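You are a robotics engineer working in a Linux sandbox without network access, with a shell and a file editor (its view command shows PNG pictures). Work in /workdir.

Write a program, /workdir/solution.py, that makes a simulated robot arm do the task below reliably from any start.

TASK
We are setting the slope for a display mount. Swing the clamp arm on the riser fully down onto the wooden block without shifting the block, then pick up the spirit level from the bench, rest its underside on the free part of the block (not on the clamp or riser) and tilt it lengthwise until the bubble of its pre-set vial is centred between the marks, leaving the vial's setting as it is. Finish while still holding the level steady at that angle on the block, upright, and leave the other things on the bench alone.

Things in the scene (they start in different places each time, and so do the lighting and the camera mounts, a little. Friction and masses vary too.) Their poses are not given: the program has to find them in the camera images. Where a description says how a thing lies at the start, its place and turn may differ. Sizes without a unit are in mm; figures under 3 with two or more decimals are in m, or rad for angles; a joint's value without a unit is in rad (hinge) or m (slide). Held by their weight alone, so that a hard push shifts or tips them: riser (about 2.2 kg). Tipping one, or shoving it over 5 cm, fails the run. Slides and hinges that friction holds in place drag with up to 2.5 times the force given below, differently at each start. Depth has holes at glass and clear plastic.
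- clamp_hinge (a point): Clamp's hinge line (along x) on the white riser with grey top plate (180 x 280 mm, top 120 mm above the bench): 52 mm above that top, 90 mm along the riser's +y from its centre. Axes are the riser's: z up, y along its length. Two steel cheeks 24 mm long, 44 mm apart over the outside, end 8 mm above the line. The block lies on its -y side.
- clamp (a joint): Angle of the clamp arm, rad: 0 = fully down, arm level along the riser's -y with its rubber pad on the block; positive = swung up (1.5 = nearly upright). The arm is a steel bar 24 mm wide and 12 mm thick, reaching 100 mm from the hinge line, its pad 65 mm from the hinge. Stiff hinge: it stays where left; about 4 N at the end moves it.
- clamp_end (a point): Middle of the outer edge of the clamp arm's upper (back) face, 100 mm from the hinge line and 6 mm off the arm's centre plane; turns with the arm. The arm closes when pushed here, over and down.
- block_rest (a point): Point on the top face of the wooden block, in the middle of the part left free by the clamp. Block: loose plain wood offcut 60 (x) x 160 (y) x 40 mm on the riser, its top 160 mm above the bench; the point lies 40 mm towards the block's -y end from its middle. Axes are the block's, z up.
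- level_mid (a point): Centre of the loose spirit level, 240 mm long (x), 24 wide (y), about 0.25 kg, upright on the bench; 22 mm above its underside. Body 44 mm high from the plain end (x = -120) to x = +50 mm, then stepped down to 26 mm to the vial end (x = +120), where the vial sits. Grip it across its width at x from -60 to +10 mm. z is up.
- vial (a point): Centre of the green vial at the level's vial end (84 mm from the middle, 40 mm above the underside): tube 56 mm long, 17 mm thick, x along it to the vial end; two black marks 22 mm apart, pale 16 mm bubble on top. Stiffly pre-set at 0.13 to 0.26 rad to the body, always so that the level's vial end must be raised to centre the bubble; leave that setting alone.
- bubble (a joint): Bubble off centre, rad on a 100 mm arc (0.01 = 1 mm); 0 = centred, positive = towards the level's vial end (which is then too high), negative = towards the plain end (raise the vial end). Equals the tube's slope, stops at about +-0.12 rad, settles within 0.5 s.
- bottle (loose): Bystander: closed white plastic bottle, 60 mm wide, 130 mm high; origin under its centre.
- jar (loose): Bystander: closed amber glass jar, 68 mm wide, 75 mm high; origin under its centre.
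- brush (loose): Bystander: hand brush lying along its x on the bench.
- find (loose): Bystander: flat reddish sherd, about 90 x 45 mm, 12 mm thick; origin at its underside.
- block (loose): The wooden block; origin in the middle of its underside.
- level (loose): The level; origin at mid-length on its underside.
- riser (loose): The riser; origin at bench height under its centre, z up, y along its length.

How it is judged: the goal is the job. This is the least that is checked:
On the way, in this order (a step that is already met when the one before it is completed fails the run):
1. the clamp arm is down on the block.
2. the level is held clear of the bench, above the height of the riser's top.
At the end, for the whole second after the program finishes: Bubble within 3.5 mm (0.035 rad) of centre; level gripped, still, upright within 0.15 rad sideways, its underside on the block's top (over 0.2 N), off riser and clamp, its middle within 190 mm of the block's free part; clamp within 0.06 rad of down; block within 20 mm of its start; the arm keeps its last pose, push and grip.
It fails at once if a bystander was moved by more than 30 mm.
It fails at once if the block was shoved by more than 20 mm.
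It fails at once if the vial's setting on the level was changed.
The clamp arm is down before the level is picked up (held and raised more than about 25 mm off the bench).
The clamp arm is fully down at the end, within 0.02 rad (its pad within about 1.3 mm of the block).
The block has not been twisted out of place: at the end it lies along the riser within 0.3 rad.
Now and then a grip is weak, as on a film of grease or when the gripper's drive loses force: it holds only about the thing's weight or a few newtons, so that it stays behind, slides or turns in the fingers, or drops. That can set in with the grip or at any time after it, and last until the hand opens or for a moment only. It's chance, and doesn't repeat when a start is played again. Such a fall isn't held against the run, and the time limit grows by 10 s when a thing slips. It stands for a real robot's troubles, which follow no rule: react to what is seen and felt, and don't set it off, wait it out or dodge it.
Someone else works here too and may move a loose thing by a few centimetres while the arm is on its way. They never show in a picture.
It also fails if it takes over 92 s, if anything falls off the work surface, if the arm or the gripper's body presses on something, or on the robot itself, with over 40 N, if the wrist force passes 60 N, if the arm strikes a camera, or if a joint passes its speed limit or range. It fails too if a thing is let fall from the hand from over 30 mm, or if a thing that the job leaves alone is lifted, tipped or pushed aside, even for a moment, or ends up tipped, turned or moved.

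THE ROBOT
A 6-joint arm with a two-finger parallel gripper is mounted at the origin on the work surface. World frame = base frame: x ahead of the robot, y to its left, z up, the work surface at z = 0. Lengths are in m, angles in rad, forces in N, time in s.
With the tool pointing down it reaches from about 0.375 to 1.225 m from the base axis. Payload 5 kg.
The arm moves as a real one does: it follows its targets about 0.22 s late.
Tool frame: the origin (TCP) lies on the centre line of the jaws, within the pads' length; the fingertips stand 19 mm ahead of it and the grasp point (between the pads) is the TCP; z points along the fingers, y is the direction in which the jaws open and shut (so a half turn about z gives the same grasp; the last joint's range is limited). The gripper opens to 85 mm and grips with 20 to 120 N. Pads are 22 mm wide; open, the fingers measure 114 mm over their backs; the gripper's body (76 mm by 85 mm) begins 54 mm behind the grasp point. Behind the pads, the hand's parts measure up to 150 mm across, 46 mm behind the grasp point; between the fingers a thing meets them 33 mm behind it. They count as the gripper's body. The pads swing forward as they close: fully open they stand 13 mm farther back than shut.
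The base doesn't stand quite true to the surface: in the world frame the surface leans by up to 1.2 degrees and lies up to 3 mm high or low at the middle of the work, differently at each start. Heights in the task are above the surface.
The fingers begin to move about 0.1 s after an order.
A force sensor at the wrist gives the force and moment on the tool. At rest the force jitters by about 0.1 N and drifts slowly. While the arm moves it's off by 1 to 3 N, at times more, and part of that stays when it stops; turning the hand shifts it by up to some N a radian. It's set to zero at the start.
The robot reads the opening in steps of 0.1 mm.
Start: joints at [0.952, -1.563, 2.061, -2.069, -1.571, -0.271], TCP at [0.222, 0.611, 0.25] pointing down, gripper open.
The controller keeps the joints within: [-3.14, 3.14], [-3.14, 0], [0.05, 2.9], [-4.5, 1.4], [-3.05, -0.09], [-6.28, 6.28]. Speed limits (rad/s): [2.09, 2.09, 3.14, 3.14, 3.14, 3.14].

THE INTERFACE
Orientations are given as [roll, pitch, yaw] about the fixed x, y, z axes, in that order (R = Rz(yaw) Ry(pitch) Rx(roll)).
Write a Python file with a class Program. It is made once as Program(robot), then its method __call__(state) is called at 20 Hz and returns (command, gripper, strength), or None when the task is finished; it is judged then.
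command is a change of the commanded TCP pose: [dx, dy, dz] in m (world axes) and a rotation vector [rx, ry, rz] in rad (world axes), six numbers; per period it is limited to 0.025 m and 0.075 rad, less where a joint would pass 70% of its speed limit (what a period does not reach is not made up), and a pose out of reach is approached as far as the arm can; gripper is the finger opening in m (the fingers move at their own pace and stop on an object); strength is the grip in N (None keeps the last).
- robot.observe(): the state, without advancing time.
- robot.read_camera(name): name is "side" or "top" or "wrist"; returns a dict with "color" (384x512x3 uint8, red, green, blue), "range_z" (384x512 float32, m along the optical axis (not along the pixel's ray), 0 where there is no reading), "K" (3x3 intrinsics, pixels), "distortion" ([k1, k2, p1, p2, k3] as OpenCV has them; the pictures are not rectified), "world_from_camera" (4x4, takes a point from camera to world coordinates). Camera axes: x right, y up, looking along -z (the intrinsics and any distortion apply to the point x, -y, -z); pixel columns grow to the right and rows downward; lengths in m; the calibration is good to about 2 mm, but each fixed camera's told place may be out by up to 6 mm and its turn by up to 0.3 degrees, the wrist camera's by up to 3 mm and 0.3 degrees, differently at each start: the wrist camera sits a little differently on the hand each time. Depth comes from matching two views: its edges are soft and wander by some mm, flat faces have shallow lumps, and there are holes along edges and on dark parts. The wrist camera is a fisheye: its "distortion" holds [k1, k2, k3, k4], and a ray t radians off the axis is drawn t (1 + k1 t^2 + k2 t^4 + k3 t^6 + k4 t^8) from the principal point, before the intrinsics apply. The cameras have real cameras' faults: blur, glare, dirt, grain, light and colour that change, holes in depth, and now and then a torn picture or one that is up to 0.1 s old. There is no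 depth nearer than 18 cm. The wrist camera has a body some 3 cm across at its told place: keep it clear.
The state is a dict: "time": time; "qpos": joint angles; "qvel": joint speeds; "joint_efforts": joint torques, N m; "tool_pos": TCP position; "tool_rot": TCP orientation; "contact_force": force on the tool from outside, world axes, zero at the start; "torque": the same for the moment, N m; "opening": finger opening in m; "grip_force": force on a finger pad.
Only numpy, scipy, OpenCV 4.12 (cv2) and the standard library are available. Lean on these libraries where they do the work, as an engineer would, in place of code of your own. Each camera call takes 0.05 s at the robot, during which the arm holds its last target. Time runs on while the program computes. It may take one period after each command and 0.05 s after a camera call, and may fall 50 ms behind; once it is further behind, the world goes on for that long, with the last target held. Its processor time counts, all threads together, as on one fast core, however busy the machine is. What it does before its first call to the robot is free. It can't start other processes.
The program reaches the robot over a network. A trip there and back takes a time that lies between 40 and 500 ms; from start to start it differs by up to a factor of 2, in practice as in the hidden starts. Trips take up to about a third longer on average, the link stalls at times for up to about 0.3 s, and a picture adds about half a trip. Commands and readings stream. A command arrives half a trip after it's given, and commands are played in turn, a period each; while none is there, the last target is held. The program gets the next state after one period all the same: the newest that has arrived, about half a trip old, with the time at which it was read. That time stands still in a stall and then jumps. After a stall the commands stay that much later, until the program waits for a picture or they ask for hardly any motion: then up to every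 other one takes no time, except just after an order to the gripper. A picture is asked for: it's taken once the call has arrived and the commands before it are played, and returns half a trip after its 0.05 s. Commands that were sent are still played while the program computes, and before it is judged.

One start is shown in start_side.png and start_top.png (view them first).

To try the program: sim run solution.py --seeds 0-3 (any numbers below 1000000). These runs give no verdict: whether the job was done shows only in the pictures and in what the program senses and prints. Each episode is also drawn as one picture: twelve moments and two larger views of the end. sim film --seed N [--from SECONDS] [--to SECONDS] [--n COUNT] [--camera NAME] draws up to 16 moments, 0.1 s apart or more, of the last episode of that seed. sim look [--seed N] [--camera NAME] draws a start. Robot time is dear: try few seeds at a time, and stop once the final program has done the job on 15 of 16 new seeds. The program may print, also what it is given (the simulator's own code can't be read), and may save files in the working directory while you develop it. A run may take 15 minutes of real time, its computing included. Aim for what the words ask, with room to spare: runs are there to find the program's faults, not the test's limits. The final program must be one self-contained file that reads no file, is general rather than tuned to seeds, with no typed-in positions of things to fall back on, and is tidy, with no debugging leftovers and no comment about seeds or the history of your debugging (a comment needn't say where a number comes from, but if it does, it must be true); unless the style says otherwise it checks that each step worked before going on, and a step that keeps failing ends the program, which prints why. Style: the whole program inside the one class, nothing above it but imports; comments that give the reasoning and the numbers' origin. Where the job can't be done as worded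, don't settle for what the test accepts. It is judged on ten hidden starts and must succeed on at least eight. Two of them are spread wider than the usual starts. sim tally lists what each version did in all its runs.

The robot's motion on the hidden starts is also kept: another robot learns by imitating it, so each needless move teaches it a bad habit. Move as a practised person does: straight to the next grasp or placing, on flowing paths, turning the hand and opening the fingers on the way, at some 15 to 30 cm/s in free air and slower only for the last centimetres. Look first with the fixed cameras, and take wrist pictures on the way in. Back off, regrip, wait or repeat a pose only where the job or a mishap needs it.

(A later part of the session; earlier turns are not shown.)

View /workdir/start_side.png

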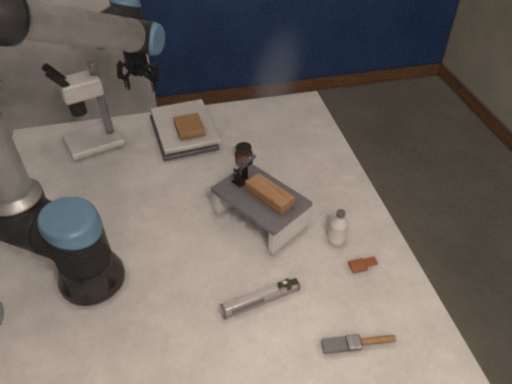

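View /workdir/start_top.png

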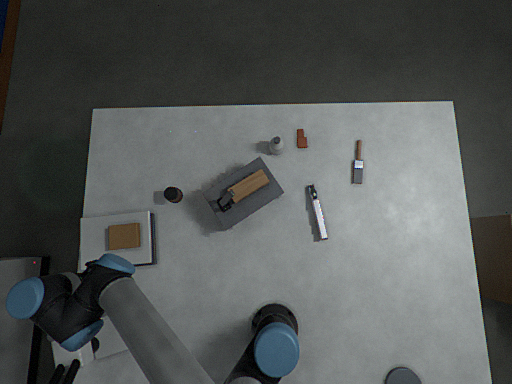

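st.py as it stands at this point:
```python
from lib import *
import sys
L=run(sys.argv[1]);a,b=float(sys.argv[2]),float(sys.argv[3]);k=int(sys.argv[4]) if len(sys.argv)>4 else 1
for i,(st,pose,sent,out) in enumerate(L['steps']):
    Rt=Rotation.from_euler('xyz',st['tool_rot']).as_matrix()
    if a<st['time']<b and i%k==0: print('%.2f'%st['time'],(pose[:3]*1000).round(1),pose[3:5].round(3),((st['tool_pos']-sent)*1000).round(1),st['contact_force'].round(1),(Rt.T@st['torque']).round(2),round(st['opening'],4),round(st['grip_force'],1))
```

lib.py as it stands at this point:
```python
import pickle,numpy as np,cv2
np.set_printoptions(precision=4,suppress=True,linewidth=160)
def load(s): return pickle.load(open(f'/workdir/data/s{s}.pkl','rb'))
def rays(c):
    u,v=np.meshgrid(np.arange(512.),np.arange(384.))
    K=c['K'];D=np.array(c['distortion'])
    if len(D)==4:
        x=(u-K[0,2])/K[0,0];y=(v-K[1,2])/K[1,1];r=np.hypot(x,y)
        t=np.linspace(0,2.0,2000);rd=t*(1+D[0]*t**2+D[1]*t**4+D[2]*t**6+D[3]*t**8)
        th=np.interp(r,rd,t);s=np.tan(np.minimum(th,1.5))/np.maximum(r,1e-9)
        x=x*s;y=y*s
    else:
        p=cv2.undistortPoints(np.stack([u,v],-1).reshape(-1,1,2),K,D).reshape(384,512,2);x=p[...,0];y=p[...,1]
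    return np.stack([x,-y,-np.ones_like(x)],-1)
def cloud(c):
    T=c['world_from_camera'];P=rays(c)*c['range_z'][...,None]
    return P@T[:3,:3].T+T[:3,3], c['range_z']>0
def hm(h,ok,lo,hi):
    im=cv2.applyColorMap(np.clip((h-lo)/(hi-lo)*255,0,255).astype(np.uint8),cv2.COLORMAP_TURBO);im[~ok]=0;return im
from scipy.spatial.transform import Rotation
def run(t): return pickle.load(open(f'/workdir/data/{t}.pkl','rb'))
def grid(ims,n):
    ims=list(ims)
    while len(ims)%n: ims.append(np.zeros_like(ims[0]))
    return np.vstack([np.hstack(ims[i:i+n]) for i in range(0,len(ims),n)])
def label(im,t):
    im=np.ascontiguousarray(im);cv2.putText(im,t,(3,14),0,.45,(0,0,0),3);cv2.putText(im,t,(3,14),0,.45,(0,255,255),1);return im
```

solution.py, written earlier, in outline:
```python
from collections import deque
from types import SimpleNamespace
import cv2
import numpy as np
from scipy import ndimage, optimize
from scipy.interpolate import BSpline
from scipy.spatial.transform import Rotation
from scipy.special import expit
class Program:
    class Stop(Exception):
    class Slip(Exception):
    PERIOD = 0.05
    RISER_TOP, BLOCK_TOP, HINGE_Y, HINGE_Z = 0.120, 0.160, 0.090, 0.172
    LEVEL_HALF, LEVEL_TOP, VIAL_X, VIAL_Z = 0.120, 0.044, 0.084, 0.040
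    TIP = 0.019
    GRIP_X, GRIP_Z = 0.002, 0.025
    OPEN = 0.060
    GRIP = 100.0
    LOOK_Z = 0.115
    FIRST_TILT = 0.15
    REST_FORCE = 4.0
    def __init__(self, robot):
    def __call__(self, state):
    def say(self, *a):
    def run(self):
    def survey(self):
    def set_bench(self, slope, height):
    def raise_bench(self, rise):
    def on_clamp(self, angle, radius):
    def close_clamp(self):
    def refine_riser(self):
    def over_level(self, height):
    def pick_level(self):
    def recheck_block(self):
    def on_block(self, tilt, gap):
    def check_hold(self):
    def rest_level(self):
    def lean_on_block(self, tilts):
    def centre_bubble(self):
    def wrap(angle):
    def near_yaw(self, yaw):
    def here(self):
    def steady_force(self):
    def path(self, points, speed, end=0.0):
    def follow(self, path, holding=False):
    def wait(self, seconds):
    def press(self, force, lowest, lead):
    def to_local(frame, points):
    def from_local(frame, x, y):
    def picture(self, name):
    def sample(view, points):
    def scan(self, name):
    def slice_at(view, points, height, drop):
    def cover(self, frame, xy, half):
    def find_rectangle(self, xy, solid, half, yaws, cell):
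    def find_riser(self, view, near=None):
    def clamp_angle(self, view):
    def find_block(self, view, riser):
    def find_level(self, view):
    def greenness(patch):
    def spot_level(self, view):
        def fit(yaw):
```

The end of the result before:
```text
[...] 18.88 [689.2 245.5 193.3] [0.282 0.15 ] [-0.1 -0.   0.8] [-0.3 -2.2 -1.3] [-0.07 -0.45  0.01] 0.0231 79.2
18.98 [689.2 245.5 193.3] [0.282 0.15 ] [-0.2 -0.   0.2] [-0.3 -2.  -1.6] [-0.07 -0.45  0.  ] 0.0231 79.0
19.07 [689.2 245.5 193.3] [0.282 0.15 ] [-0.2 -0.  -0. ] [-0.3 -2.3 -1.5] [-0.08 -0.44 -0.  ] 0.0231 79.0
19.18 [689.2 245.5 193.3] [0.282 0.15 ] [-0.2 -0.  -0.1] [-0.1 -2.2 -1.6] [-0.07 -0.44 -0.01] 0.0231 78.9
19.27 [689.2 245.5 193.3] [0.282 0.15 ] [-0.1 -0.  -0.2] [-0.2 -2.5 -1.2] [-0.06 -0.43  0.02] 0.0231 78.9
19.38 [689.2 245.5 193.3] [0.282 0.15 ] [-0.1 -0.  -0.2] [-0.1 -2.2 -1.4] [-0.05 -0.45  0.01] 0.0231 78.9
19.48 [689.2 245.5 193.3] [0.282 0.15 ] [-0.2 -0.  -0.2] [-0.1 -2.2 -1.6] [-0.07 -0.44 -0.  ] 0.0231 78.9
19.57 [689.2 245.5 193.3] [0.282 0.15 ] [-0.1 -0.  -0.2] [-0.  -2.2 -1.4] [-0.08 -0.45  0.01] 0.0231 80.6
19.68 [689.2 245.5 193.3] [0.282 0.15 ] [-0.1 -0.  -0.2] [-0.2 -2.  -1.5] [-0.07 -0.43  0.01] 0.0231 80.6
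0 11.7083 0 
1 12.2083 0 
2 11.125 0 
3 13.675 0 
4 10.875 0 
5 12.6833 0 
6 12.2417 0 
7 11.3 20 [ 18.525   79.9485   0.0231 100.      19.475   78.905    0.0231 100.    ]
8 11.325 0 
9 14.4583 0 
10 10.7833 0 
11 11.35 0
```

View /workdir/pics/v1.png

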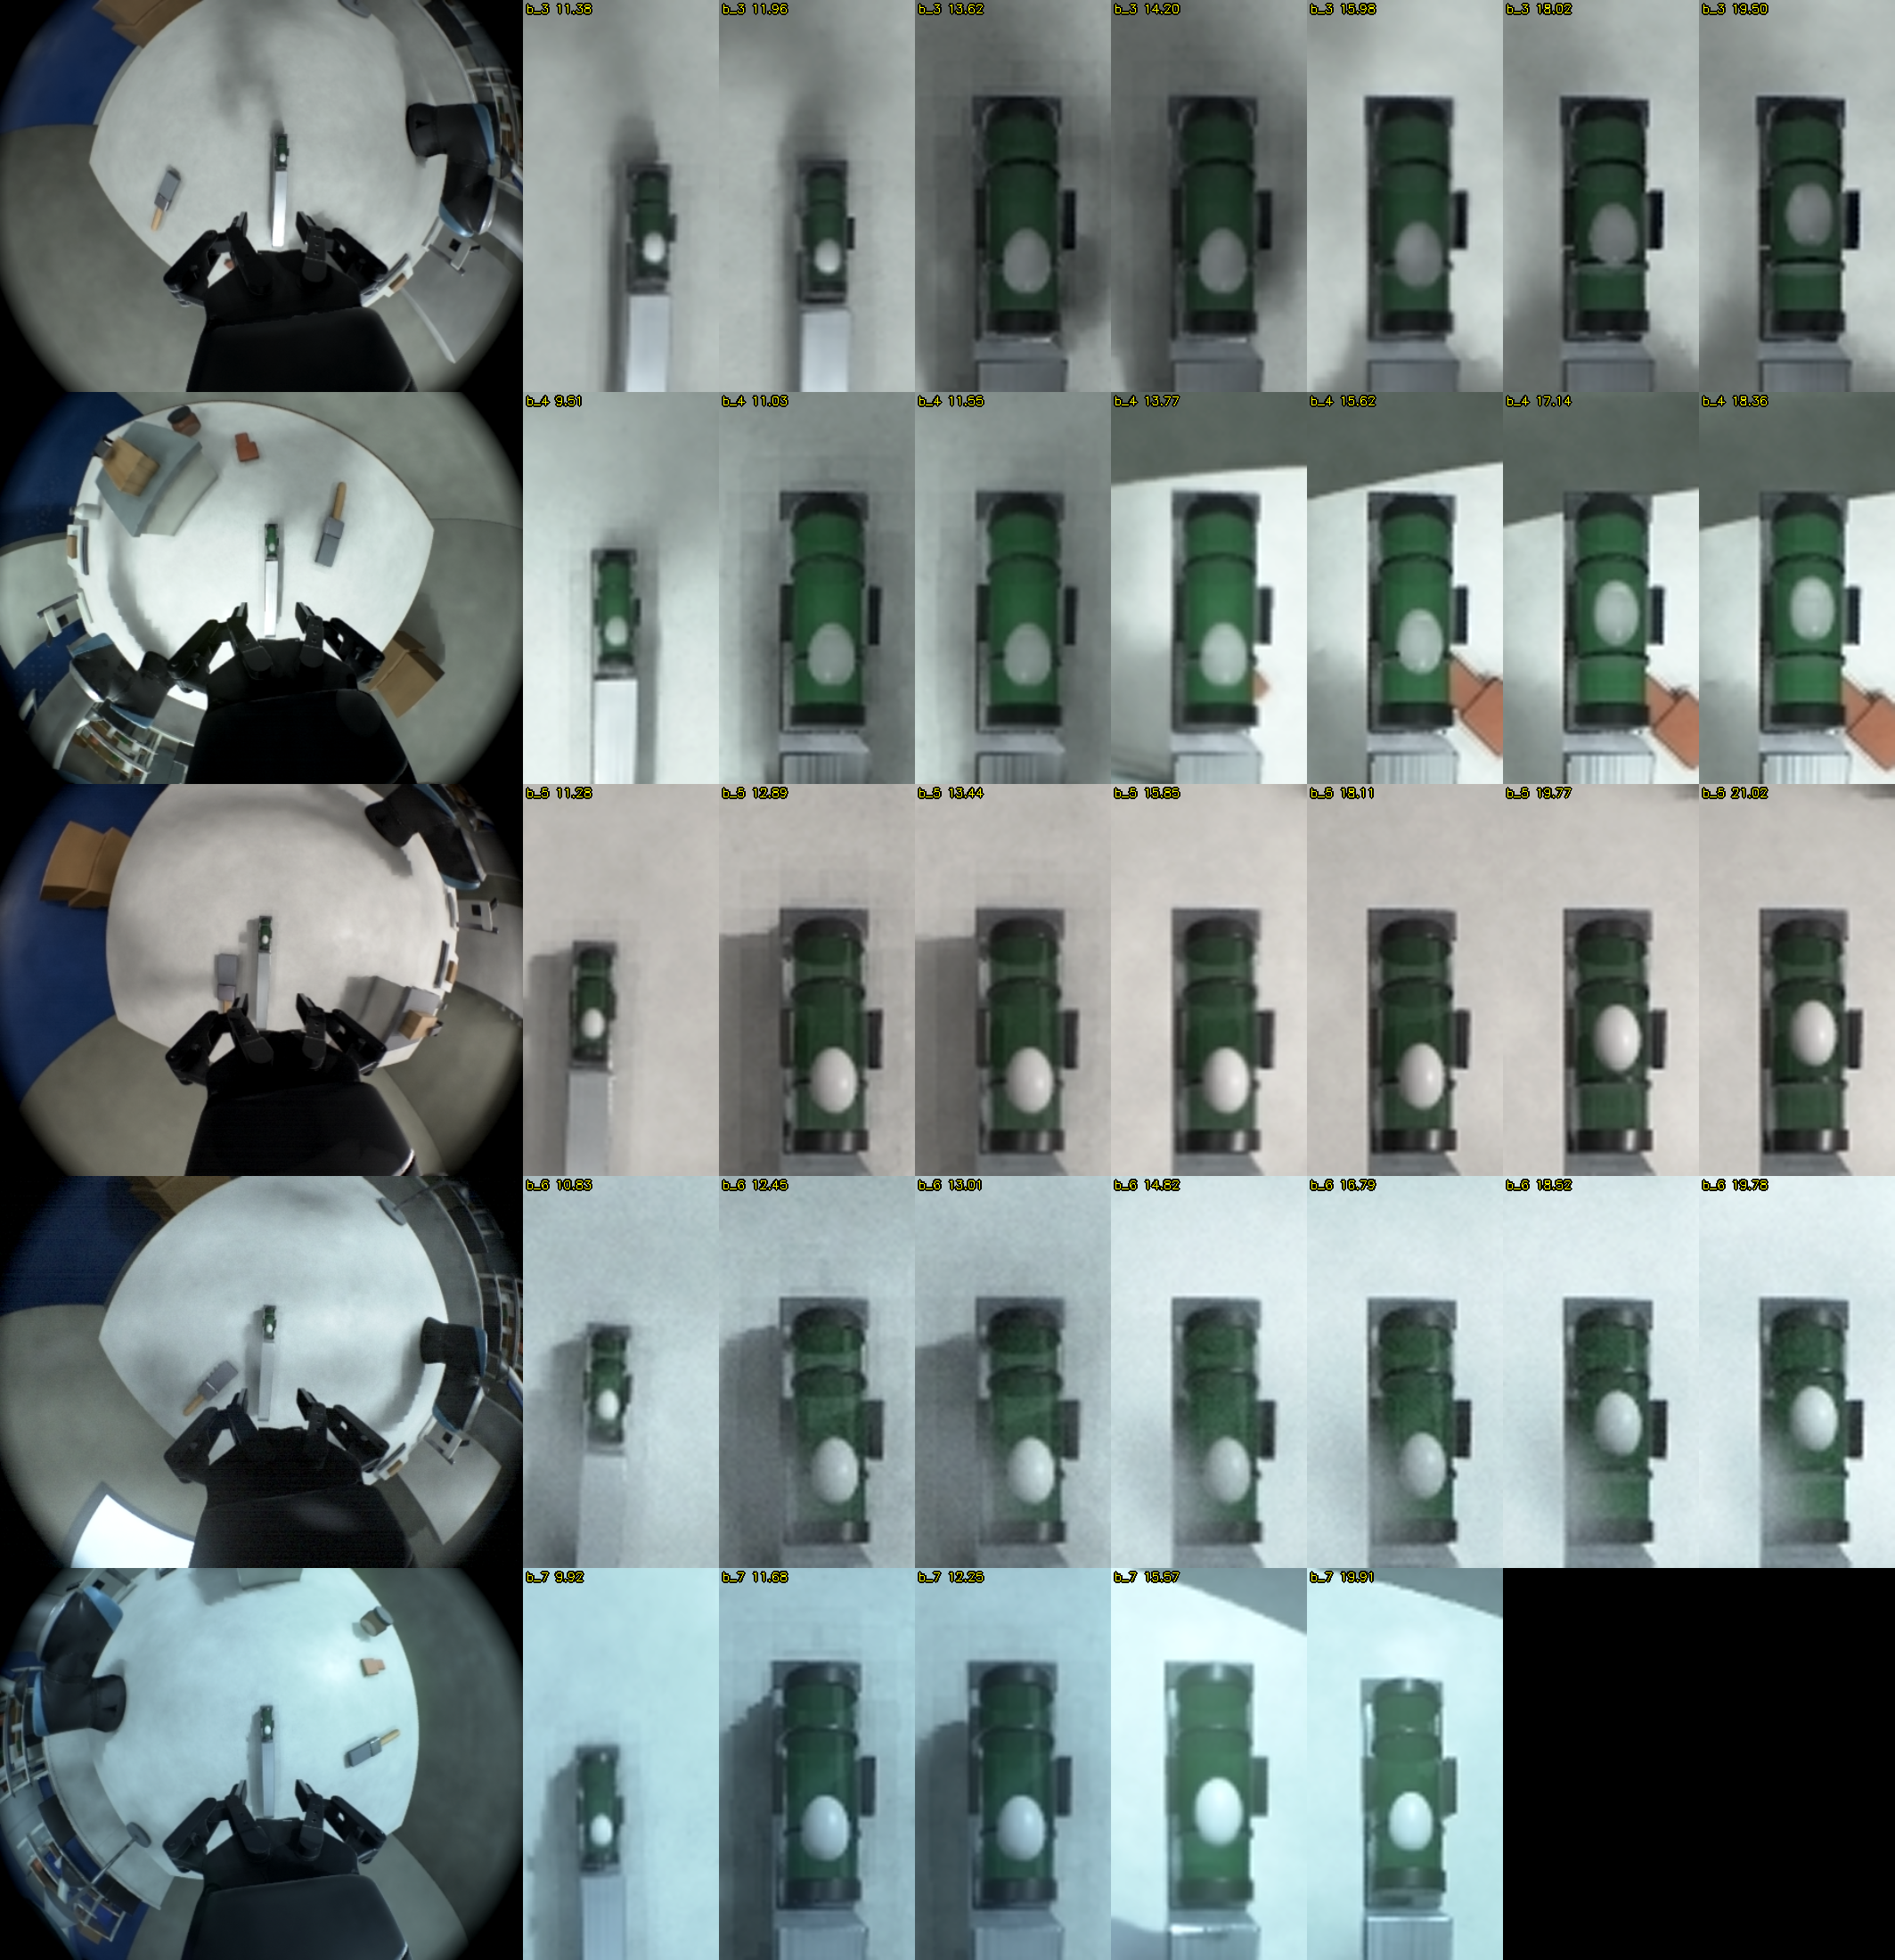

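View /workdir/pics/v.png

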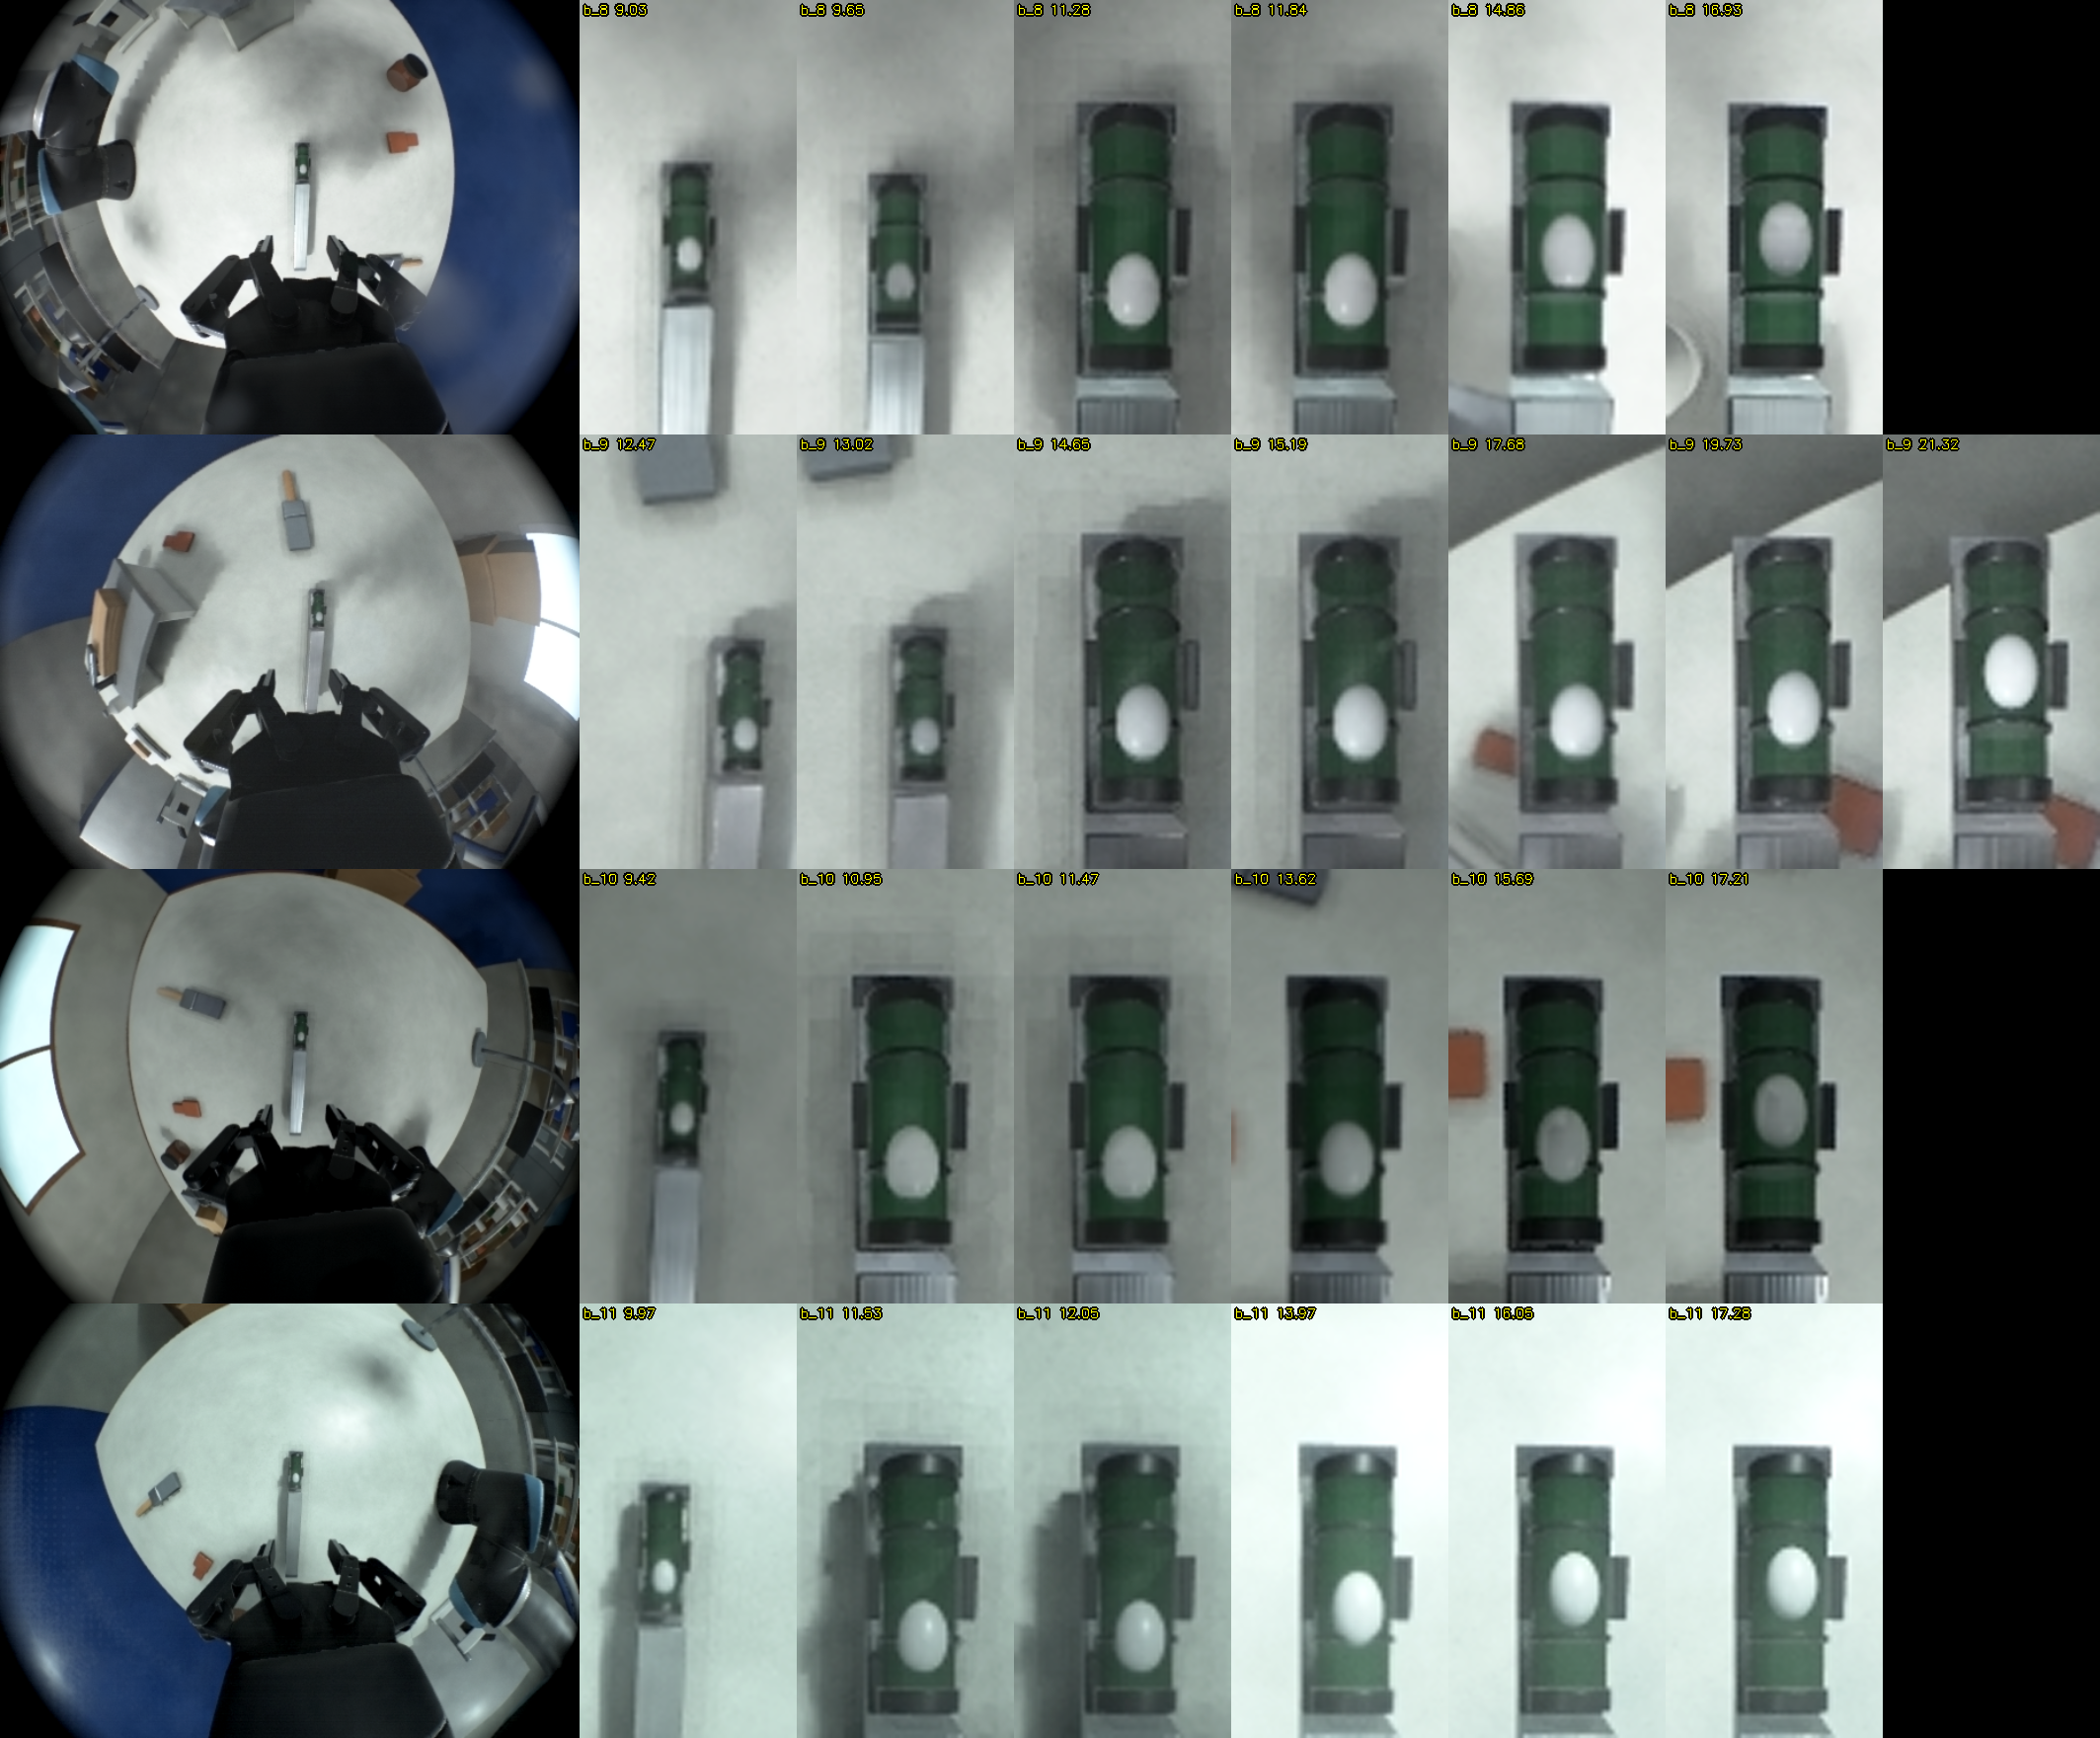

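```bash
cd /workdir; python3 st.py b_9 3 10.6 3; python3 - <<'E'
from lib import *
for s,t in [(2,8.9),(3,10.3),(8,8.7),(9,12.1)]:
    L=run(f'b_{s}');g=np.array([(st['time'],*st['tool_pos']) for st,p,se,out in L['steps']]);p=np.array([np.interp(t,g[:,0],g[:,i]) for i in (1,2,3)])
    lv=L['attrs']['level'];w=[c for n,c,st in L['pics'] if n=='wrist'][2]
    print(s,p-[*lv[:2],.022],np.linalg.norm(p-[*lv[:2],.022]),'tcp z at look',w['world_from_camera'][2,3]-.1234)
for s in range(12):
    L=run(f'b_{s}');g=np.array([(st['time'],st['grip_force'],st['contact_force'][2],p[2]) for st,p,se,out in L['steps']]);i=np.argmax((g[:,1]>60))
    print(s,g[i:i+12,1].round(0),g[i:i+12,2].round(0),g[i+12:,1].min().round(1),g[i+12:,1].max().round(1))
E
```

```text
3.05 [604.  133.3 335.2] [0.324 0.   ] [-50.2  63.6   2. ] [-1.  -3.6  0.4] [-0.06  0.05 -0.04] 0.0 0.0
3.42 [610.8 123.  327.6] [0.316 0.   ] [-10.4  15.4   7.2] [-0.8 -2.2 -1.1] [-0.14  0.11 -0.05] 0.0 0.0
3.58 [616.8 112.4 317.1] [0.314 0.   ] [-11.   19.2  17.2] [-1.2 -1.3 -0.1] [ 0.01  0.04 -0.05] 0.0 0.0
3.73 [622.8 101.8 306.6] [0.312 0.   ] [-13.   23.7  23.1] [-2.1 -2.8 -0.7] [ 0.04  0.05 -0.04] 0.0 0.0
3.88 [628.8  91.1 296.1] [0.31 0.  ] [-13.5  25.   24.6] [-1.5 -1.7  0.5] [ 0.03  0.04 -0.05] 0.0 0.0
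4.03 [634.8  80.5 285.6] [0.309 0.   ] [-13.6  25.3  24.9] [-1.8 -1.6  0.2] [-0.    0.04 -0.04] 0.0 0.0
4.18 [640.6  69.7 275.1] [0.307 0.   ] [-13.5  25.5  25. ] [-1.4 -0.7  0.3] [ 0.    0.05 -0.04] 0.0 0.0
4.33 [645.2  58.5 264.6] [0.306 0.   ] [-12.2  26.2  25. ] [-2.2 -1.   0.1] [-0.    0.05 -0.05] 0.0 0.0
4.48 [648.4  48.3 252.6] [0.306 0.   ] [-9.5 25.6 26.5] [-1.4 -0.9 -0.2] [ 0.02  0.06 -0.05] 0.0 0.0
4.62 [650.9  40.4 238.8] [0.306 0.   ] [-7.2 23.1 30.3] [-1.5 -1.3 -0.1] [ 0.01  0.06 -0.05] 0.0 0.0
4.78 [652.6  35.2 223.7] [0.306 0.   ] [-4.9 17.4 33.1] [-1.2 -3.   0.4] [-0.    0.05 -0.04] -0.0 0.2
4.93 [653.3  32.9 208.6] [0.306 0.   ] [-2.  10.8 36.3] [-3.  -4.7 14.3] [-0.85 -0.5  -0.05] 0.0 4.9
5.08 [653.4  32.5 201.8] [0.306 0.   ] [ 0.   4.8 28.9] [-0.2 -5.7 13.7] [-1.44  0.01 -0.03] 0.0 5.1
5.23 [653.4  32.5 201.8] [0.306 0.   ] [ 0.9  1.2 14.3] [ 1.3 -7.8 11.8] [-1.98  0.18 -0.05] 0.0 5.2
5.38 [653.4  32.5 201.8] [0.306 0.   ] [ 1.1 -0.2  5.1] [ 1.9 -9.2 10.9] [-2.33  0.3  -0.05] 0.0 5.1
5.53 [653.4  32.5 201.8] [0.306 0.   ] [ 1.1 -0.6  2.2] [ 1.3 -9.2 11.1] [-2.33  0.23 -0.05] 0.0 5.0
5.68 [653.4  32.5 201.3] [0.306 0.   ] [ 1.1 -0.7  2. ] [ 1.4 -9.4 10.8] [-2.31  0.18 -0.06] 0.0 4.9
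5.83 [653.4  32.5 201.1] [0.306 0.   ] [ 1.2 -0.7  2. ] [ 1.2 -9.1 10.6] [-2.33  0.13 -0.05] 0.0 4.9
5.98 [653.4  32.5 200.8] [0.306 0.   ] [ 1.1 -0.7  2. ] [ 1.3 -8.9 10.8] [-2.31  0.16 -0.05] 0.0 4.9
6.13 [653.4  32.5 200.5] [0.306 0.   ] [ 1.1 -0.7  2. ] [ 1.2 -9.  10.5] [-2.32  0.15 -0.04] 0.0 4.9
6.28 [653.4  32.5 200.3] [0.306 0.   ] [ 1.1 -0.7  2. ] [ 1.2 -9.  10.6] [-2.32  0.16 -0.05] 0.0 4.9
6.43 [653.4  32.5 200. ] [0.306 0.   ] [ 1.1 -0.6  2. ] [ 1.3 -9.  10.5] [-2.32  0.16 -0.04] 0.0 4.9
6.58 [653.4  32.5 199.8] [0.306 0.   ] [ 1.1 -0.7  2. ] [ 1.3 -8.9 10.4] [-2.31  0.16 -0.05] 0.0 4.9
6.73 [653.4  32.5 199.5] [0.306 0.   ] [ 1.1 -0.7  2. ] [ 1.2 -9.2 10.5] [-2.31  0.16 -0.04] 0.0 4.9
6.88 [653.4  32.5 199.2] [0.306 0.   ] [ 1.1 -0.7  2. ] [ 1.2 -8.9 10.4] [-2.29  0.16 -0.05] 0.0 4.9
7.03 [653.4  32.5 198.9] [0.306 0.   ] [ 1.1 -0.7  2. ] [ 1.2 -9.1 10.3] [-2.29  0.17 -0.05] 0.0 4.9
7.18 [653.4  32.5 198.6] [0.306 0.   ] [ 1.1 -0.7  2. ] [ 1.2 -9.2 10.6] [-2.29  0.16 -0.05] 0.0 4.9
7.33 [653.4  32.5 198.4] [0.306 0.   ] [ 1.1 -0.6  2. ] [ 1.2 -9.3 10.2] [-2.3   0.15 -0.05] 0.0 4.9
7.47 [653.4  32.5 198.1] [0.306 0.   ] [ 1.1 -0.6  2. ] [ 0.8 -9.1 10.3] [-2.3   0.16 -0.03] 0.0 4.9
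7.62 [653.4  32.5 197.8] [0.306 0.   ] [ 1.1 -0.7  2. ] [ 1.1 -8.9 10.3] [-2.3   0.16 -0.04] 0.0 4.9
7.78 [653.4  32.5 197.5] [0.306 0.   ] [ 1.1 -0.7  2. ] [ 1.1 -9.1 10.3] [-2.28  0.14 -0.05] 0.0 4.9
7.93 [653.4  32.5 197.2] [0.306 0.   ] [ 1.1 -0.6  2. ] [ 1.3 -9.1 10.2] [-2.28  0.17 -0.05] 0.0 4.9
8.08 [653.4  32.5 196.9] [0.306 0.   ] [ 1.1 -0.7  2. ] [ 1.4 -9.  10. ] [-2.29  0.19 -0.06] 0.0 4.9
8.23 [653.4  32.5 196.6] [0.306 0.   ] [ 1.1 -0.7  2. ] [ 1.3 -9.1 10. ] [-2.29  0.16 -0.04] 0.0 4.9
8.38 [653.4  32.5 196.3] [0.306 0.   ] [ 1.1 -0.6  2. ] [ 1.3 -9.  10.3] [-2.27  0.15 -0.04] 0.0 4.9
8.53 [653.4  32.5 196. ] [0.306 0.   ] [ 1.1 -0.6  2. ] [ 0.9 -9.1 10.3] [-2.27  0.17 -0.05] 0.0 4.9
8.68 [653.4  32.5 195.7] [0.306 0.   ] [ 1.1 -0.6  2. ] [ 1.  -9.2 10.1] [-2.28  0.16 -0.06] 0.0 4.9
8.83 [653.4  32.5 195.4] [0.306 0.   ] [ 1.1 -0.7  2. ] [ 1.  -9.1  9.9] [-2.27  0.16 -0.05] 0.0 4.9
8.98 [653.4  32.5 195.1] [0.306 0.   ] [ 1.1 -0.6  2. ] [ 1.3 -8.9  9.8] [-2.27  0.15 -0.06] 0.0 5.0
9.13 [653.4  32.5 194.8] [0.306 0.   ] [ 1.1 -0.7  2. ] [ 0.9 -9.2 10.1] [-2.27  0.15 -0.04] 0.0 5.0
9.28 [653.4  32.5 194.5] [0.306 0.   ] [ 1.1 -0.6  2. ] [ 1.1 -8.9 10.1] [-2.27  0.16 -0.05] 0.0 5.0
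9.43 [653.4  32.5 194.2] [0.306 0.   ] [ 1.1 -0.7  2. ] [ 0.8 -9.1 10.1] [-2.25  0.15 -0.05] 0.0 5.0
9.58 [653.4  32.5 193.9] [0.306 0.   ] [ 1.1 -0.6  2. ] [ 1.  -9.2 10.1] [-2.27  0.15 -0.06] 0.0 5.0
9.73 [653.4  32.5 193.6] [0.306 0.   ] [ 1.1 -0.6  2. ] [ 1.1 -9.1 10.4] [-2.26  0.13 -0.03] 0.0 5.0
9.88 [653.4  32.5 193.3] [0.306 0.   ] [ 1.1 -0.7  2. ] [ 1.  -9.3 10.4] [-2.27  0.11 -0.05] 0.0 5.1
10.03 [653.4  32.5 193. ] [0.306 0.   ] [ 1.1 -0.7  2. ] [ 0.2 -9.1 12. ] [-2.16 -0.14 -0.05] 0.0 6.1
10.18 [653.4  32.5 192.9] [0.306 0.   ] [ 1.1 -0.7  2. ] [-3.5 -8.7 17.1] [-1.74 -1.08 -0.04] 0.0 8.6
10.32 [653.1  32.  201.9] [0.305 0.   ] [ 1.5 -0.1 -5.7] [-6.  -8.4 21.3] [-1.44 -1.82 -0.03] 0.0 10.6
10.47 [647.3  23.4 222. ] [0.282 0.   ] [  6.9   8.3 -25.8] [-2.3 -8.7 13.7] [-1.88 -0.77 -0.04] 0.0 7.0
2 [-0.0081  0.0379  0.1696] 0.1739946168651325 tcp z at look 0.1402556504300776
3 [0.0418 0.1414 0.2342] 0.2767385645687941 tcp z at look 0.14083784964393892
8 [-0.0107  0.017   0.1702] 0.17141524832442182 tcp z at look 0.14612186270370076
9 [0.042  0.0448 0.1824] 0.19244272049786204 tcp z at look 0.1468262697884078
0 [99. 99. 99. 99. 99. 98. 98. 98. 98. 98. 98. 98.] [ 5. 10. 10. 10.  1. -3. -2. -3. -1. -1. -2. -3.] 97.8 98.4
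1 [99. 99. 99. 99. 99. 99. 98. 98. 98. 98. 98. 98.] [ 4. 11. 11. 11. 10. -1. -3. -3. -1. -1. -2. -3.] 97.9 98.6
2 [99. 99. 99. 99. 98. 98. 98. 98. 98. 98. 98. 98.] [ 8. 11. 11. 10. -0. -4. -4. -5. -1. -2. -3. -4.] 97.7 98.5
3 [100. 100. 100. 100.  98.  98.  98.  98.  98.  98.  98.  98.] [12. 12. 12. 11. -2. -4. -4. -2. -2. -3. -4. -5.] 97.9 98.5
4 [99. 99. 99. 99. 99. 98. 98. 98. 98. 98. 98. 98.] [ 5.  9.  9.  9. -0. -4. -5. -4. -3. -2. -4. -5.] 97.7 98.7
5 [ 99. 100. 100. 100. 100.  99.  99.  99.  99.  99.  99.  99.] [ 1.  7.  7.  7.  4. -3. -4. -4. -1. -1. -2. -4.] 98.7 99.4
6 [99. 99. 99. 99. 99. 98. 98. 98. 98. 98. 98. 98.] [ 1.  8.  8.  8.  5. -3. -3. -3. -3. -1. -2. -4.] 97.8 98.4
7 [99. 99. 99. 99. 99. 98. 98. 98. 98. 98. 98. 98.] [ 3. 10. 10. 10.  1. -3. -3. -3. -1. -1. -2. -3.] 78.9 98.1
8 [99. 99. 99. 99. 98. 98. 98. 98. 98. 98. 98. 98.] [ 9. 10. 10.  7. -2. -3. -4. -0. -2. -2. -4. -5.] 97.8 98.2
9 [98. 99. 99. 99. 99. 98. 98. 98. 98. 98. 98. 98.] [ 4. 11. 12. 11.  3. -3. -4. -3. -2. -2. -3. -5.] 97.8 98.6
10 [99. 99. 99. 99. 98. 98. 98. 98. 98. 98. 98. 98.] [ 5. 10. 10. 10.  0. -4. -4. -4. -3. -2. -3. -6.] 97.9 98.6
11 [ 99. 100. 100. 100.  99.  98.  98.  98.  98.  98.  98.  98.] [ 5. 14. 14. 14.  2. -2. -3. -3. -0. -0. -2. -4.] 97.8 98.5
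```

```bash
cd /workdir; cat > v2.py <<'E'
from lib import *
from scipy import ndimage
from types import SimpleNamespace
import solution,glob
P=solution.Program(None)
def mount(c,st):
    T=c['world_from_camera'];tool=Rotation.from_euler('xyz',st['tool_rot']).inv();return tool.apply(T[:3,3]-st['tool_pos']),tool.as_matrix()@T[:3,:3]*[1,-1,-1]
def band(profile,x,lo,hi):
    slope=ndimage.gaussian_filter1d(profile,0.001/(x[1]-x[0]),order=1)/(x[1]-x[0])*.001
    width=x-x[:,None]
    score=np.outer(slope.clip(0),(-slope).clip(0))*((width>lo)&(width<hi))
    i,j=np.unravel_index(score.argmax(),score.shape);return (x[i]+x[j])/2,x[j]-x[i],np.sqrt(score[i,j])
def read(c,m,gx=.002,gz=.025):
    view=SimpleNamespace(name='wrist',color=c['color'],K=c['K'],lens=np.array(c['distortion']),eye=m[0],axes=m[1])
    slope=.195;x=np.arange(-.05,.05,.00025);across,along=np.meshgrid(np.arange(-.02,.02,.0005),x)
    pts=np.dstack([.084-gx+along*np.cos(slope)+.008*np.sin(slope),across,gz-.04+along*np.sin(slope)-.008*np.cos(slope)])
    patch=P.sample(view,pts);g=P.greenness(patch)
    side=ndimage.uniform_filter1d(g.mean(0),28).argmax()
    cen,ln,s=band(g[:,side-10:side+11].mean(1),x,.033,.062)
    k=abs(x-cen)<ln/2;lg=np.log(patch+20)
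    pale=(lg[...,0]+lg[...,2])[:,side-6:side+7].mean(1)/2
    b,bl,bs=band(pale[k],x[k],.24*ln,.44*ln)
    gg=lg[:,side-8:side+9,1].mean(1);r=ndimage.gaussian_filter1d(gg,2.5,order=2);mk=[]
    for sg in (-1,1):
        k=abs(x-cen-sg*.011)<.002;mk.append(x[k][r[k].argmax()])
    return cen,ln,s,b-cen,bl,bs,np.mean(mk)-cen,mk[1]-mk[0],(side-40)*.0005,patch
if __name__=='__main__':
  for t in ['a_0']+[f'b_{s}' for s in range(12)]:
    L=run(t);w=[(c,st) for n,c,st in L['pics'] if n=='wrist'];m=mount(*w[-1]);print(t)
    for c,st in w:
        if st['opening']<.025 and st['opening']>.02:
            r=read(c,m);print('  %.2f tilt %.3f'%(st['time'],-st['tool_rot'][1]),'cen %.1f len %.1f s %.3f | b %.2f bl %.1f bs %.2f | marks %.2f %.1f side %.1f'%tuple(v*k for v,k in zip(r[:9],[1e3,1e3,1,1e3,1e3,1,1e3,1e3,1e3])))
E
python3 v2.py
```

```text
a_0
  20.91 tilt 0.008 cen 7.8 len 49.0 s 0.048 | b -12.38 bl 14.8 bs 0.18 | marks -0.63 24.3 side 1.5
  22.20 tilt 0.009 cen 7.5 len 49.0 s 0.049 | b -12.13 bl 14.8 bs 0.17 | marks -0.50 24.0 side 1.5
  24.89 tilt 0.104 cen 7.6 len 48.8 s 0.036 | b -3.63 bl 15.5 bs 0.16 | marks 0.00 25.3 side 1.0
  28.57 tilt 0.102 cen 7.5 len 48.0 s 0.037 | b -4.50 bl 14.0 bs 0.14 | marks -0.50 23.5 side 1.0
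  29.56 tilt 0.122 cen 7.5 len 48.0 s 0.037 | b -3.13 bl 15.3 bs 0.16 | marks -0.25 23.5 side 1.0
  30.58 tilt 0.152 cen 7.5 len 48.0 s 0.038 | b -0.13 bl 15.3 bs 0.16 | marks -0.25 23.0 side 1.0
  31.57 tilt 0.182 cen 7.5 len 48.0 s 0.037 | b 2.88 bl 15.3 bs 0.18 | marks -0.38 23.3 side 1.0
  32.57 tilt 0.212 cen 7.6 len 47.8 s 0.038 | b 6.00 bl 14.8 bs 0.12 | marks -0.13 23.5 side 1.0
  33.55 tilt 0.242 cen 7.5 len 48.0 s 0.038 | b 9.13 bl 14.8 bs 0.15 | marks -0.13 23.8 side 1.0
  34.53 tilt 0.272 cen 7.6 len 48.3 s 0.036 | b 12.38 bl 14.0 bs 0.13 | marks -0.38 24.0 side 1.0
  35.52 tilt 0.303 cen 7.6 len 48.3 s 0.038 | b 13.00 bl 12.8 bs 0.14 | marks -0.38 23.5 side 1.0
  36.50 tilt 0.333 cen 7.6 len 48.3 s 0.037 | b 12.88 bl 13.0 bs 0.13 | marks -0.38 24.0 side 1.0
b_0
  11.90 tilt 0.009 cen -1.6 len 47.8 s 0.047 | b -11.63 bl 14.5 bs 0.18 | marks -0.25 23.3 side 1.5
  12.43 tilt 0.011 cen -1.7 len 47.5 s 0.048 | b -11.75 bl 14.5 bs 0.18 | marks -0.13 23.3 side 1.5
  14.47 tilt 0.141 cen -1.6 len 46.8 s 0.039 | b -3.63 bl 15.0 bs 0.14 | marks -0.38 23.5 side 1.5
  16.75 tilt 0.159 cen -1.5 len 47.0 s 0.042 | b 1.38 bl 14.8 bs 0.14 | marks -0.38 23.3 side 1.0
  18.03 tilt 0.131 cen -1.6 len 46.8 s 0.042 | b -1.50 bl 14.8 bs 0.15 | marks -0.13 23.0 side 1.0
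b_1
  12.43 tilt -0.018 cen -1.5 len 47.5 s 0.055 | b -11.50 bl 14.0 bs 0.25 | marks -0.13 24.8 side -1.5
  13.00 tilt -0.020 cen -1.7 len 47.0 s 0.057 | b -11.25 bl 14.0 bs 0.25 | marks 0.50 24.0 side -1.5
  16.02 tilt 0.117 cen -2.2 len 46.0 s 0.054 | b -10.13 bl 14.3 bs 0.27 | marks 0.38 24.8 side -1.5
  18.25 tilt 0.131 cen -1.9 len 45.8 s 0.058 | b -7.88 bl 14.5 bs 0.27 | marks 0.88 24.0 side -1.5
  19.82 tilt 0.209 cen -1.9 len 45.8 s 0.057 | b -0.50 bl 14.3 bs 0.29 | marks 1.13 23.5 side -1.5
b_2
  11.28 tilt -0.008 cen -2.1 len 45.3 s 0.015 | b -11.50 bl 13.8 bs 0.21 | marks 0.88 24.0 side 1.5
  11.78 tilt -0.010 cen -2.1 len 45.8 s 0.019 | b -11.63 bl 14.0 bs 0.24 | marks 0.63 24.0 side 1.5
  13.52 tilt 0.119 cen -2.1 len 45.3 s 0.024 | b -11.13 bl 14.0 bs 0.26 | marks 0.00 25.8 side 1.5
  15.52 tilt 0.141 cen -2.1 len 44.8 s 0.028 | b -6.75 bl 14.3 bs 0.29 | marks 0.75 23.8 side 1.0
  17.01 tilt 0.211 cen -2.0 len 45.0 s 0.029 | b -0.13 bl 14.3 bs 0.30 | marks -1.00 20.0 side 1.0
b_3
  13.62 tilt -0.015 cen -2.0 len 47.0 s 0.047 | b -11.50 bl 13.5 bs 0.23 | marks -0.50 24.5 side 0.5
  14.20 tilt -0.015 cen -2.0 len 47.0 s 0.047 | b -11.38 bl 13.8 bs 0.22 | marks 0.00 23.5 side 0.0
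  15.98 tilt 0.115 cen -1.9 len 47.8 s 0.051 | b -10.13 bl 14.0 bs 0.18 | marks -0.25 23.8 side 0.0
  18.02 tilt 0.134 cen -2.0 len 47.0 s 0.052 | b -6.38 bl 15.3 bs 0.17 | marks 0.13 23.3 side 0.0
  19.50 tilt 0.189 cen -2.0 len 47.0 s 0.054 | b -0.75 bl 13.5 bs 0.19 | marks 0.25 23.0 side 0.0
b_4
  11.03 tilt -0.014 cen -2.6 len 46.8 s 0.068 | b -11.00 bl 13.3 bs 0.21 | marks 0.25 22.8 side 0.5
  11.55 tilt -0.014 cen -2.6 len 46.8 s 0.066 | b -11.00 bl 13.3 bs 0.21 | marks 0.25 22.8 side 0.5
  13.77 tilt 0.120 cen -2.5 len 47.0 s 0.063 | b -11.25 bl 13.5 bs 0.22 | marks -0.13 23.3 side 0.5
  15.62 tilt 0.137 cen -2.5 len 46.5 s 0.064 | b -8.13 bl 13.8 bs 0.22 | marks 0.13 22.8 side 0.5
  17.14 tilt 0.209 cen -2.6 len 46.3 s 0.062 | b -1.88 bl 14.5 bs 0.25 | marks 0.38 22.5 side 0.5
  18.36 tilt 0.219 cen -2.6 len 46.3 s 0.062 | b -0.38 bl 13.5 bs 0.23 | marks 0.38 22.5 side 0.5
b_5
  12.89 tilt -0.004 cen -10.5 len 45.0 s 0.048 | b -10.75 bl 14.0 bs 0.27 | marks 0.63 22.8 side 0.5
  13.44 tilt -0.003 cen -10.6 len 44.8 s 0.046 | b -10.63 bl 14.0 bs 0.27 | marks 0.75 22.8 side 0.5
  15.85 tilt 0.132 cen -10.6 len 44.8 s 0.044 | b -10.63 bl 14.0 bs 0.27 | marks 0.63 23.0 side 0.5
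  18.11 tilt 0.146 cen -10.2 len 44.5 s 0.047 | b -10.00 bl 14.0 bs 0.27 | marks 0.25 23.0 side 0.5
  19.77 tilt 0.241 cen -10.2 len 44.5 s 0.049 | b -1.38 bl 14.3 bs 0.26 | marks 0.50 22.5 side 0.0
  21.02 tilt 0.251 cen -10.4 len 44.3 s 0.048 | b -0.13 bl 14.0 bs 0.30 | marks 0.50 22.8 side 0.5
b_6
  12.45 tilt 0.008 cen -9.9 len 45.3 s 0.034 | b -10.75 bl 13.8 bs 0.22 | marks -0.75 24.3 side 1.5
  13.01 tilt 0.008 cen -9.9 len 45.3 s 0.035 | b -10.88 bl 14.0 bs 0.22 | marks -0.38 23.0 side 1.5
  14.82 tilt 0.139 cen -9.7 len 45.0 s 0.034 | b -11.00 bl 14.0 bs 0.19 | marks -0.25 22.5 side 1.5
  16.79 tilt 0.158 cen -9.6 len 44.8 s 0.033 | b -10.00 bl 13.8 bs 0.20 | marks -0.63 23.0 side 1.5
  18.52 tilt 0.261 cen -9.5 len 44.5 s 0.031 | b -0.63 bl 13.8 bs 0.25 | marks -0.13 21.3 side 1.5
  19.78 tilt 0.271 cen -3.7 len 33.0 s 0.034 | b -5.25 bl 14.0 bs 0.23 | marks -1.25 23.0 side 1.0
b_7
  11.68 tilt 0.017 cen -1.5 len 46.5 s 0.044 | b -11.63 bl 13.8 bs 0.25 | marks -0.50 23.0 side -1.0
  12.25 tilt 0.018 cen -1.5 len 46.5 s 0.043 | b -11.50 bl 14.0 bs 0.25 | marks -0.63 23.3 side -1.0
  15.57 tilt 0.152 cen -1.0 len 46.0 s 0.034 | b -8.25 bl 14.5 bs 0.24 | marks 0.75 19.5 side -0.5
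  19.91 tilt 0.163 cen -1.5 len 41.5 s 0.031 | b -10.13 bl 12.3 bs 0.25 | marks -0.25 20.5 side -1.5
b_8
  11.28 tilt -0.005 cen -2.1 len 46.3 s 0.052 | b -11.63 bl 14.0 bs 0.31 | marks 1.00 23.3 side -0.5
  11.84 tilt -0.004 cen -2.2 len 46.5 s 0.050 | b -11.38 bl 13.8 bs 0.30 | marks 1.00 23.5 side -0.5
  14.86 tilt 0.128 cen -1.9 len 47.3 s 0.048 | b -3.63 bl 14.0 bs 0.24 | marks 0.25 23.8 side -0.5
  16.93 tilt 0.142 cen -1.6 len 47.3 s 0.050 | b -1.25 bl 13.8 bs 0.21 | marks 0.13 23.5 side -0.5
b_9
  14.65 tilt -0.009 cen -1.5 len 46.0 s 0.036 | b -11.63 bl 14.3 bs 0.26 | marks 0.63 24.3 side 1.0
  15.19 tilt -0.011 cen -1.6 len 45.8 s 0.036 | b -11.63 bl 14.0 bs 0.26 | marks 0.75 24.3 side 1.0
  17.68 tilt 0.126 cen -1.6 len 45.8 s 0.036 | b -11.25 bl 13.8 bs 0.26 | marks 0.75 24.3 side 1.0
  19.73 tilt 0.140 cen -1.6 len 45.8 s 0.038 | b -8.75 bl 14.3 bs 0.27 | marks 0.88 24.0 side 1.0
  21.32 tilt 0.220 cen -1.4 len 45.8 s 0.039 | b -1.13 bl 14.5 bs 0.29 | marks 1.13 23.5 side 1.0
b_10
  10.95 tilt -0.013 cen -3.4 len 46.3 s 0.048 | b -11.00 bl 13.8 bs 0.25 | marks 1.00 23.8 side -1.5
  11.47 tilt -0.015 cen -3.4 len 46.3 s 0.049 | b -11.00 bl 13.8 bs 0.25 | marks 1.00 23.8 side -1.5
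  13.62 tilt 0.119 cen -3.5 len 46.0 s 0.052 | b -10.00 bl 14.5 bs 0.28 | marks 1.38 22.8 side -1.5
  15.69 tilt 0.136 cen -3.4 len 45.8 s 0.051 | b -7.13 bl 14.5 bs 0.29 | marks 1.00 23.8 side -1.5
  17.21 tilt 0.209 cen -3.0 len 47.5 s 0.051 | b -0.50 bl 14.0 bs 0.25 | marks 0.75 23.5 side -1.5
b_11
  11.53 tilt 0.003 cen -10.5 len 44.0 s 0.034 | b -11.63 bl 13.3 bs 0.24 | marks -1.50 22.5 side 1.0
  12.05 tilt 0.002 cen -10.6 len 44.3 s 0.032 | b -11.50 bl 13.3 bs 0.23 | marks -0.75 21.3 side 1.0
  13.97 tilt 0.133 cen -10.4 len 43.8 s 0.034 | b -6.00 bl 13.8 bs 0.19 | marks -1.00 22.8 side 0.5
  16.05 tilt 0.152 cen -10.2 len 44.0 s 0.034 | b -2.13 bl 13.8 bs 0.20 | marks 0.13 20.8 side 0.5
  17.28 tilt 0.167 cen -10.2 len 44.0 s 0.034 | b -0.75 bl 13.5 bs 0.20 | marks 0.75 19.5 side 0.5
```

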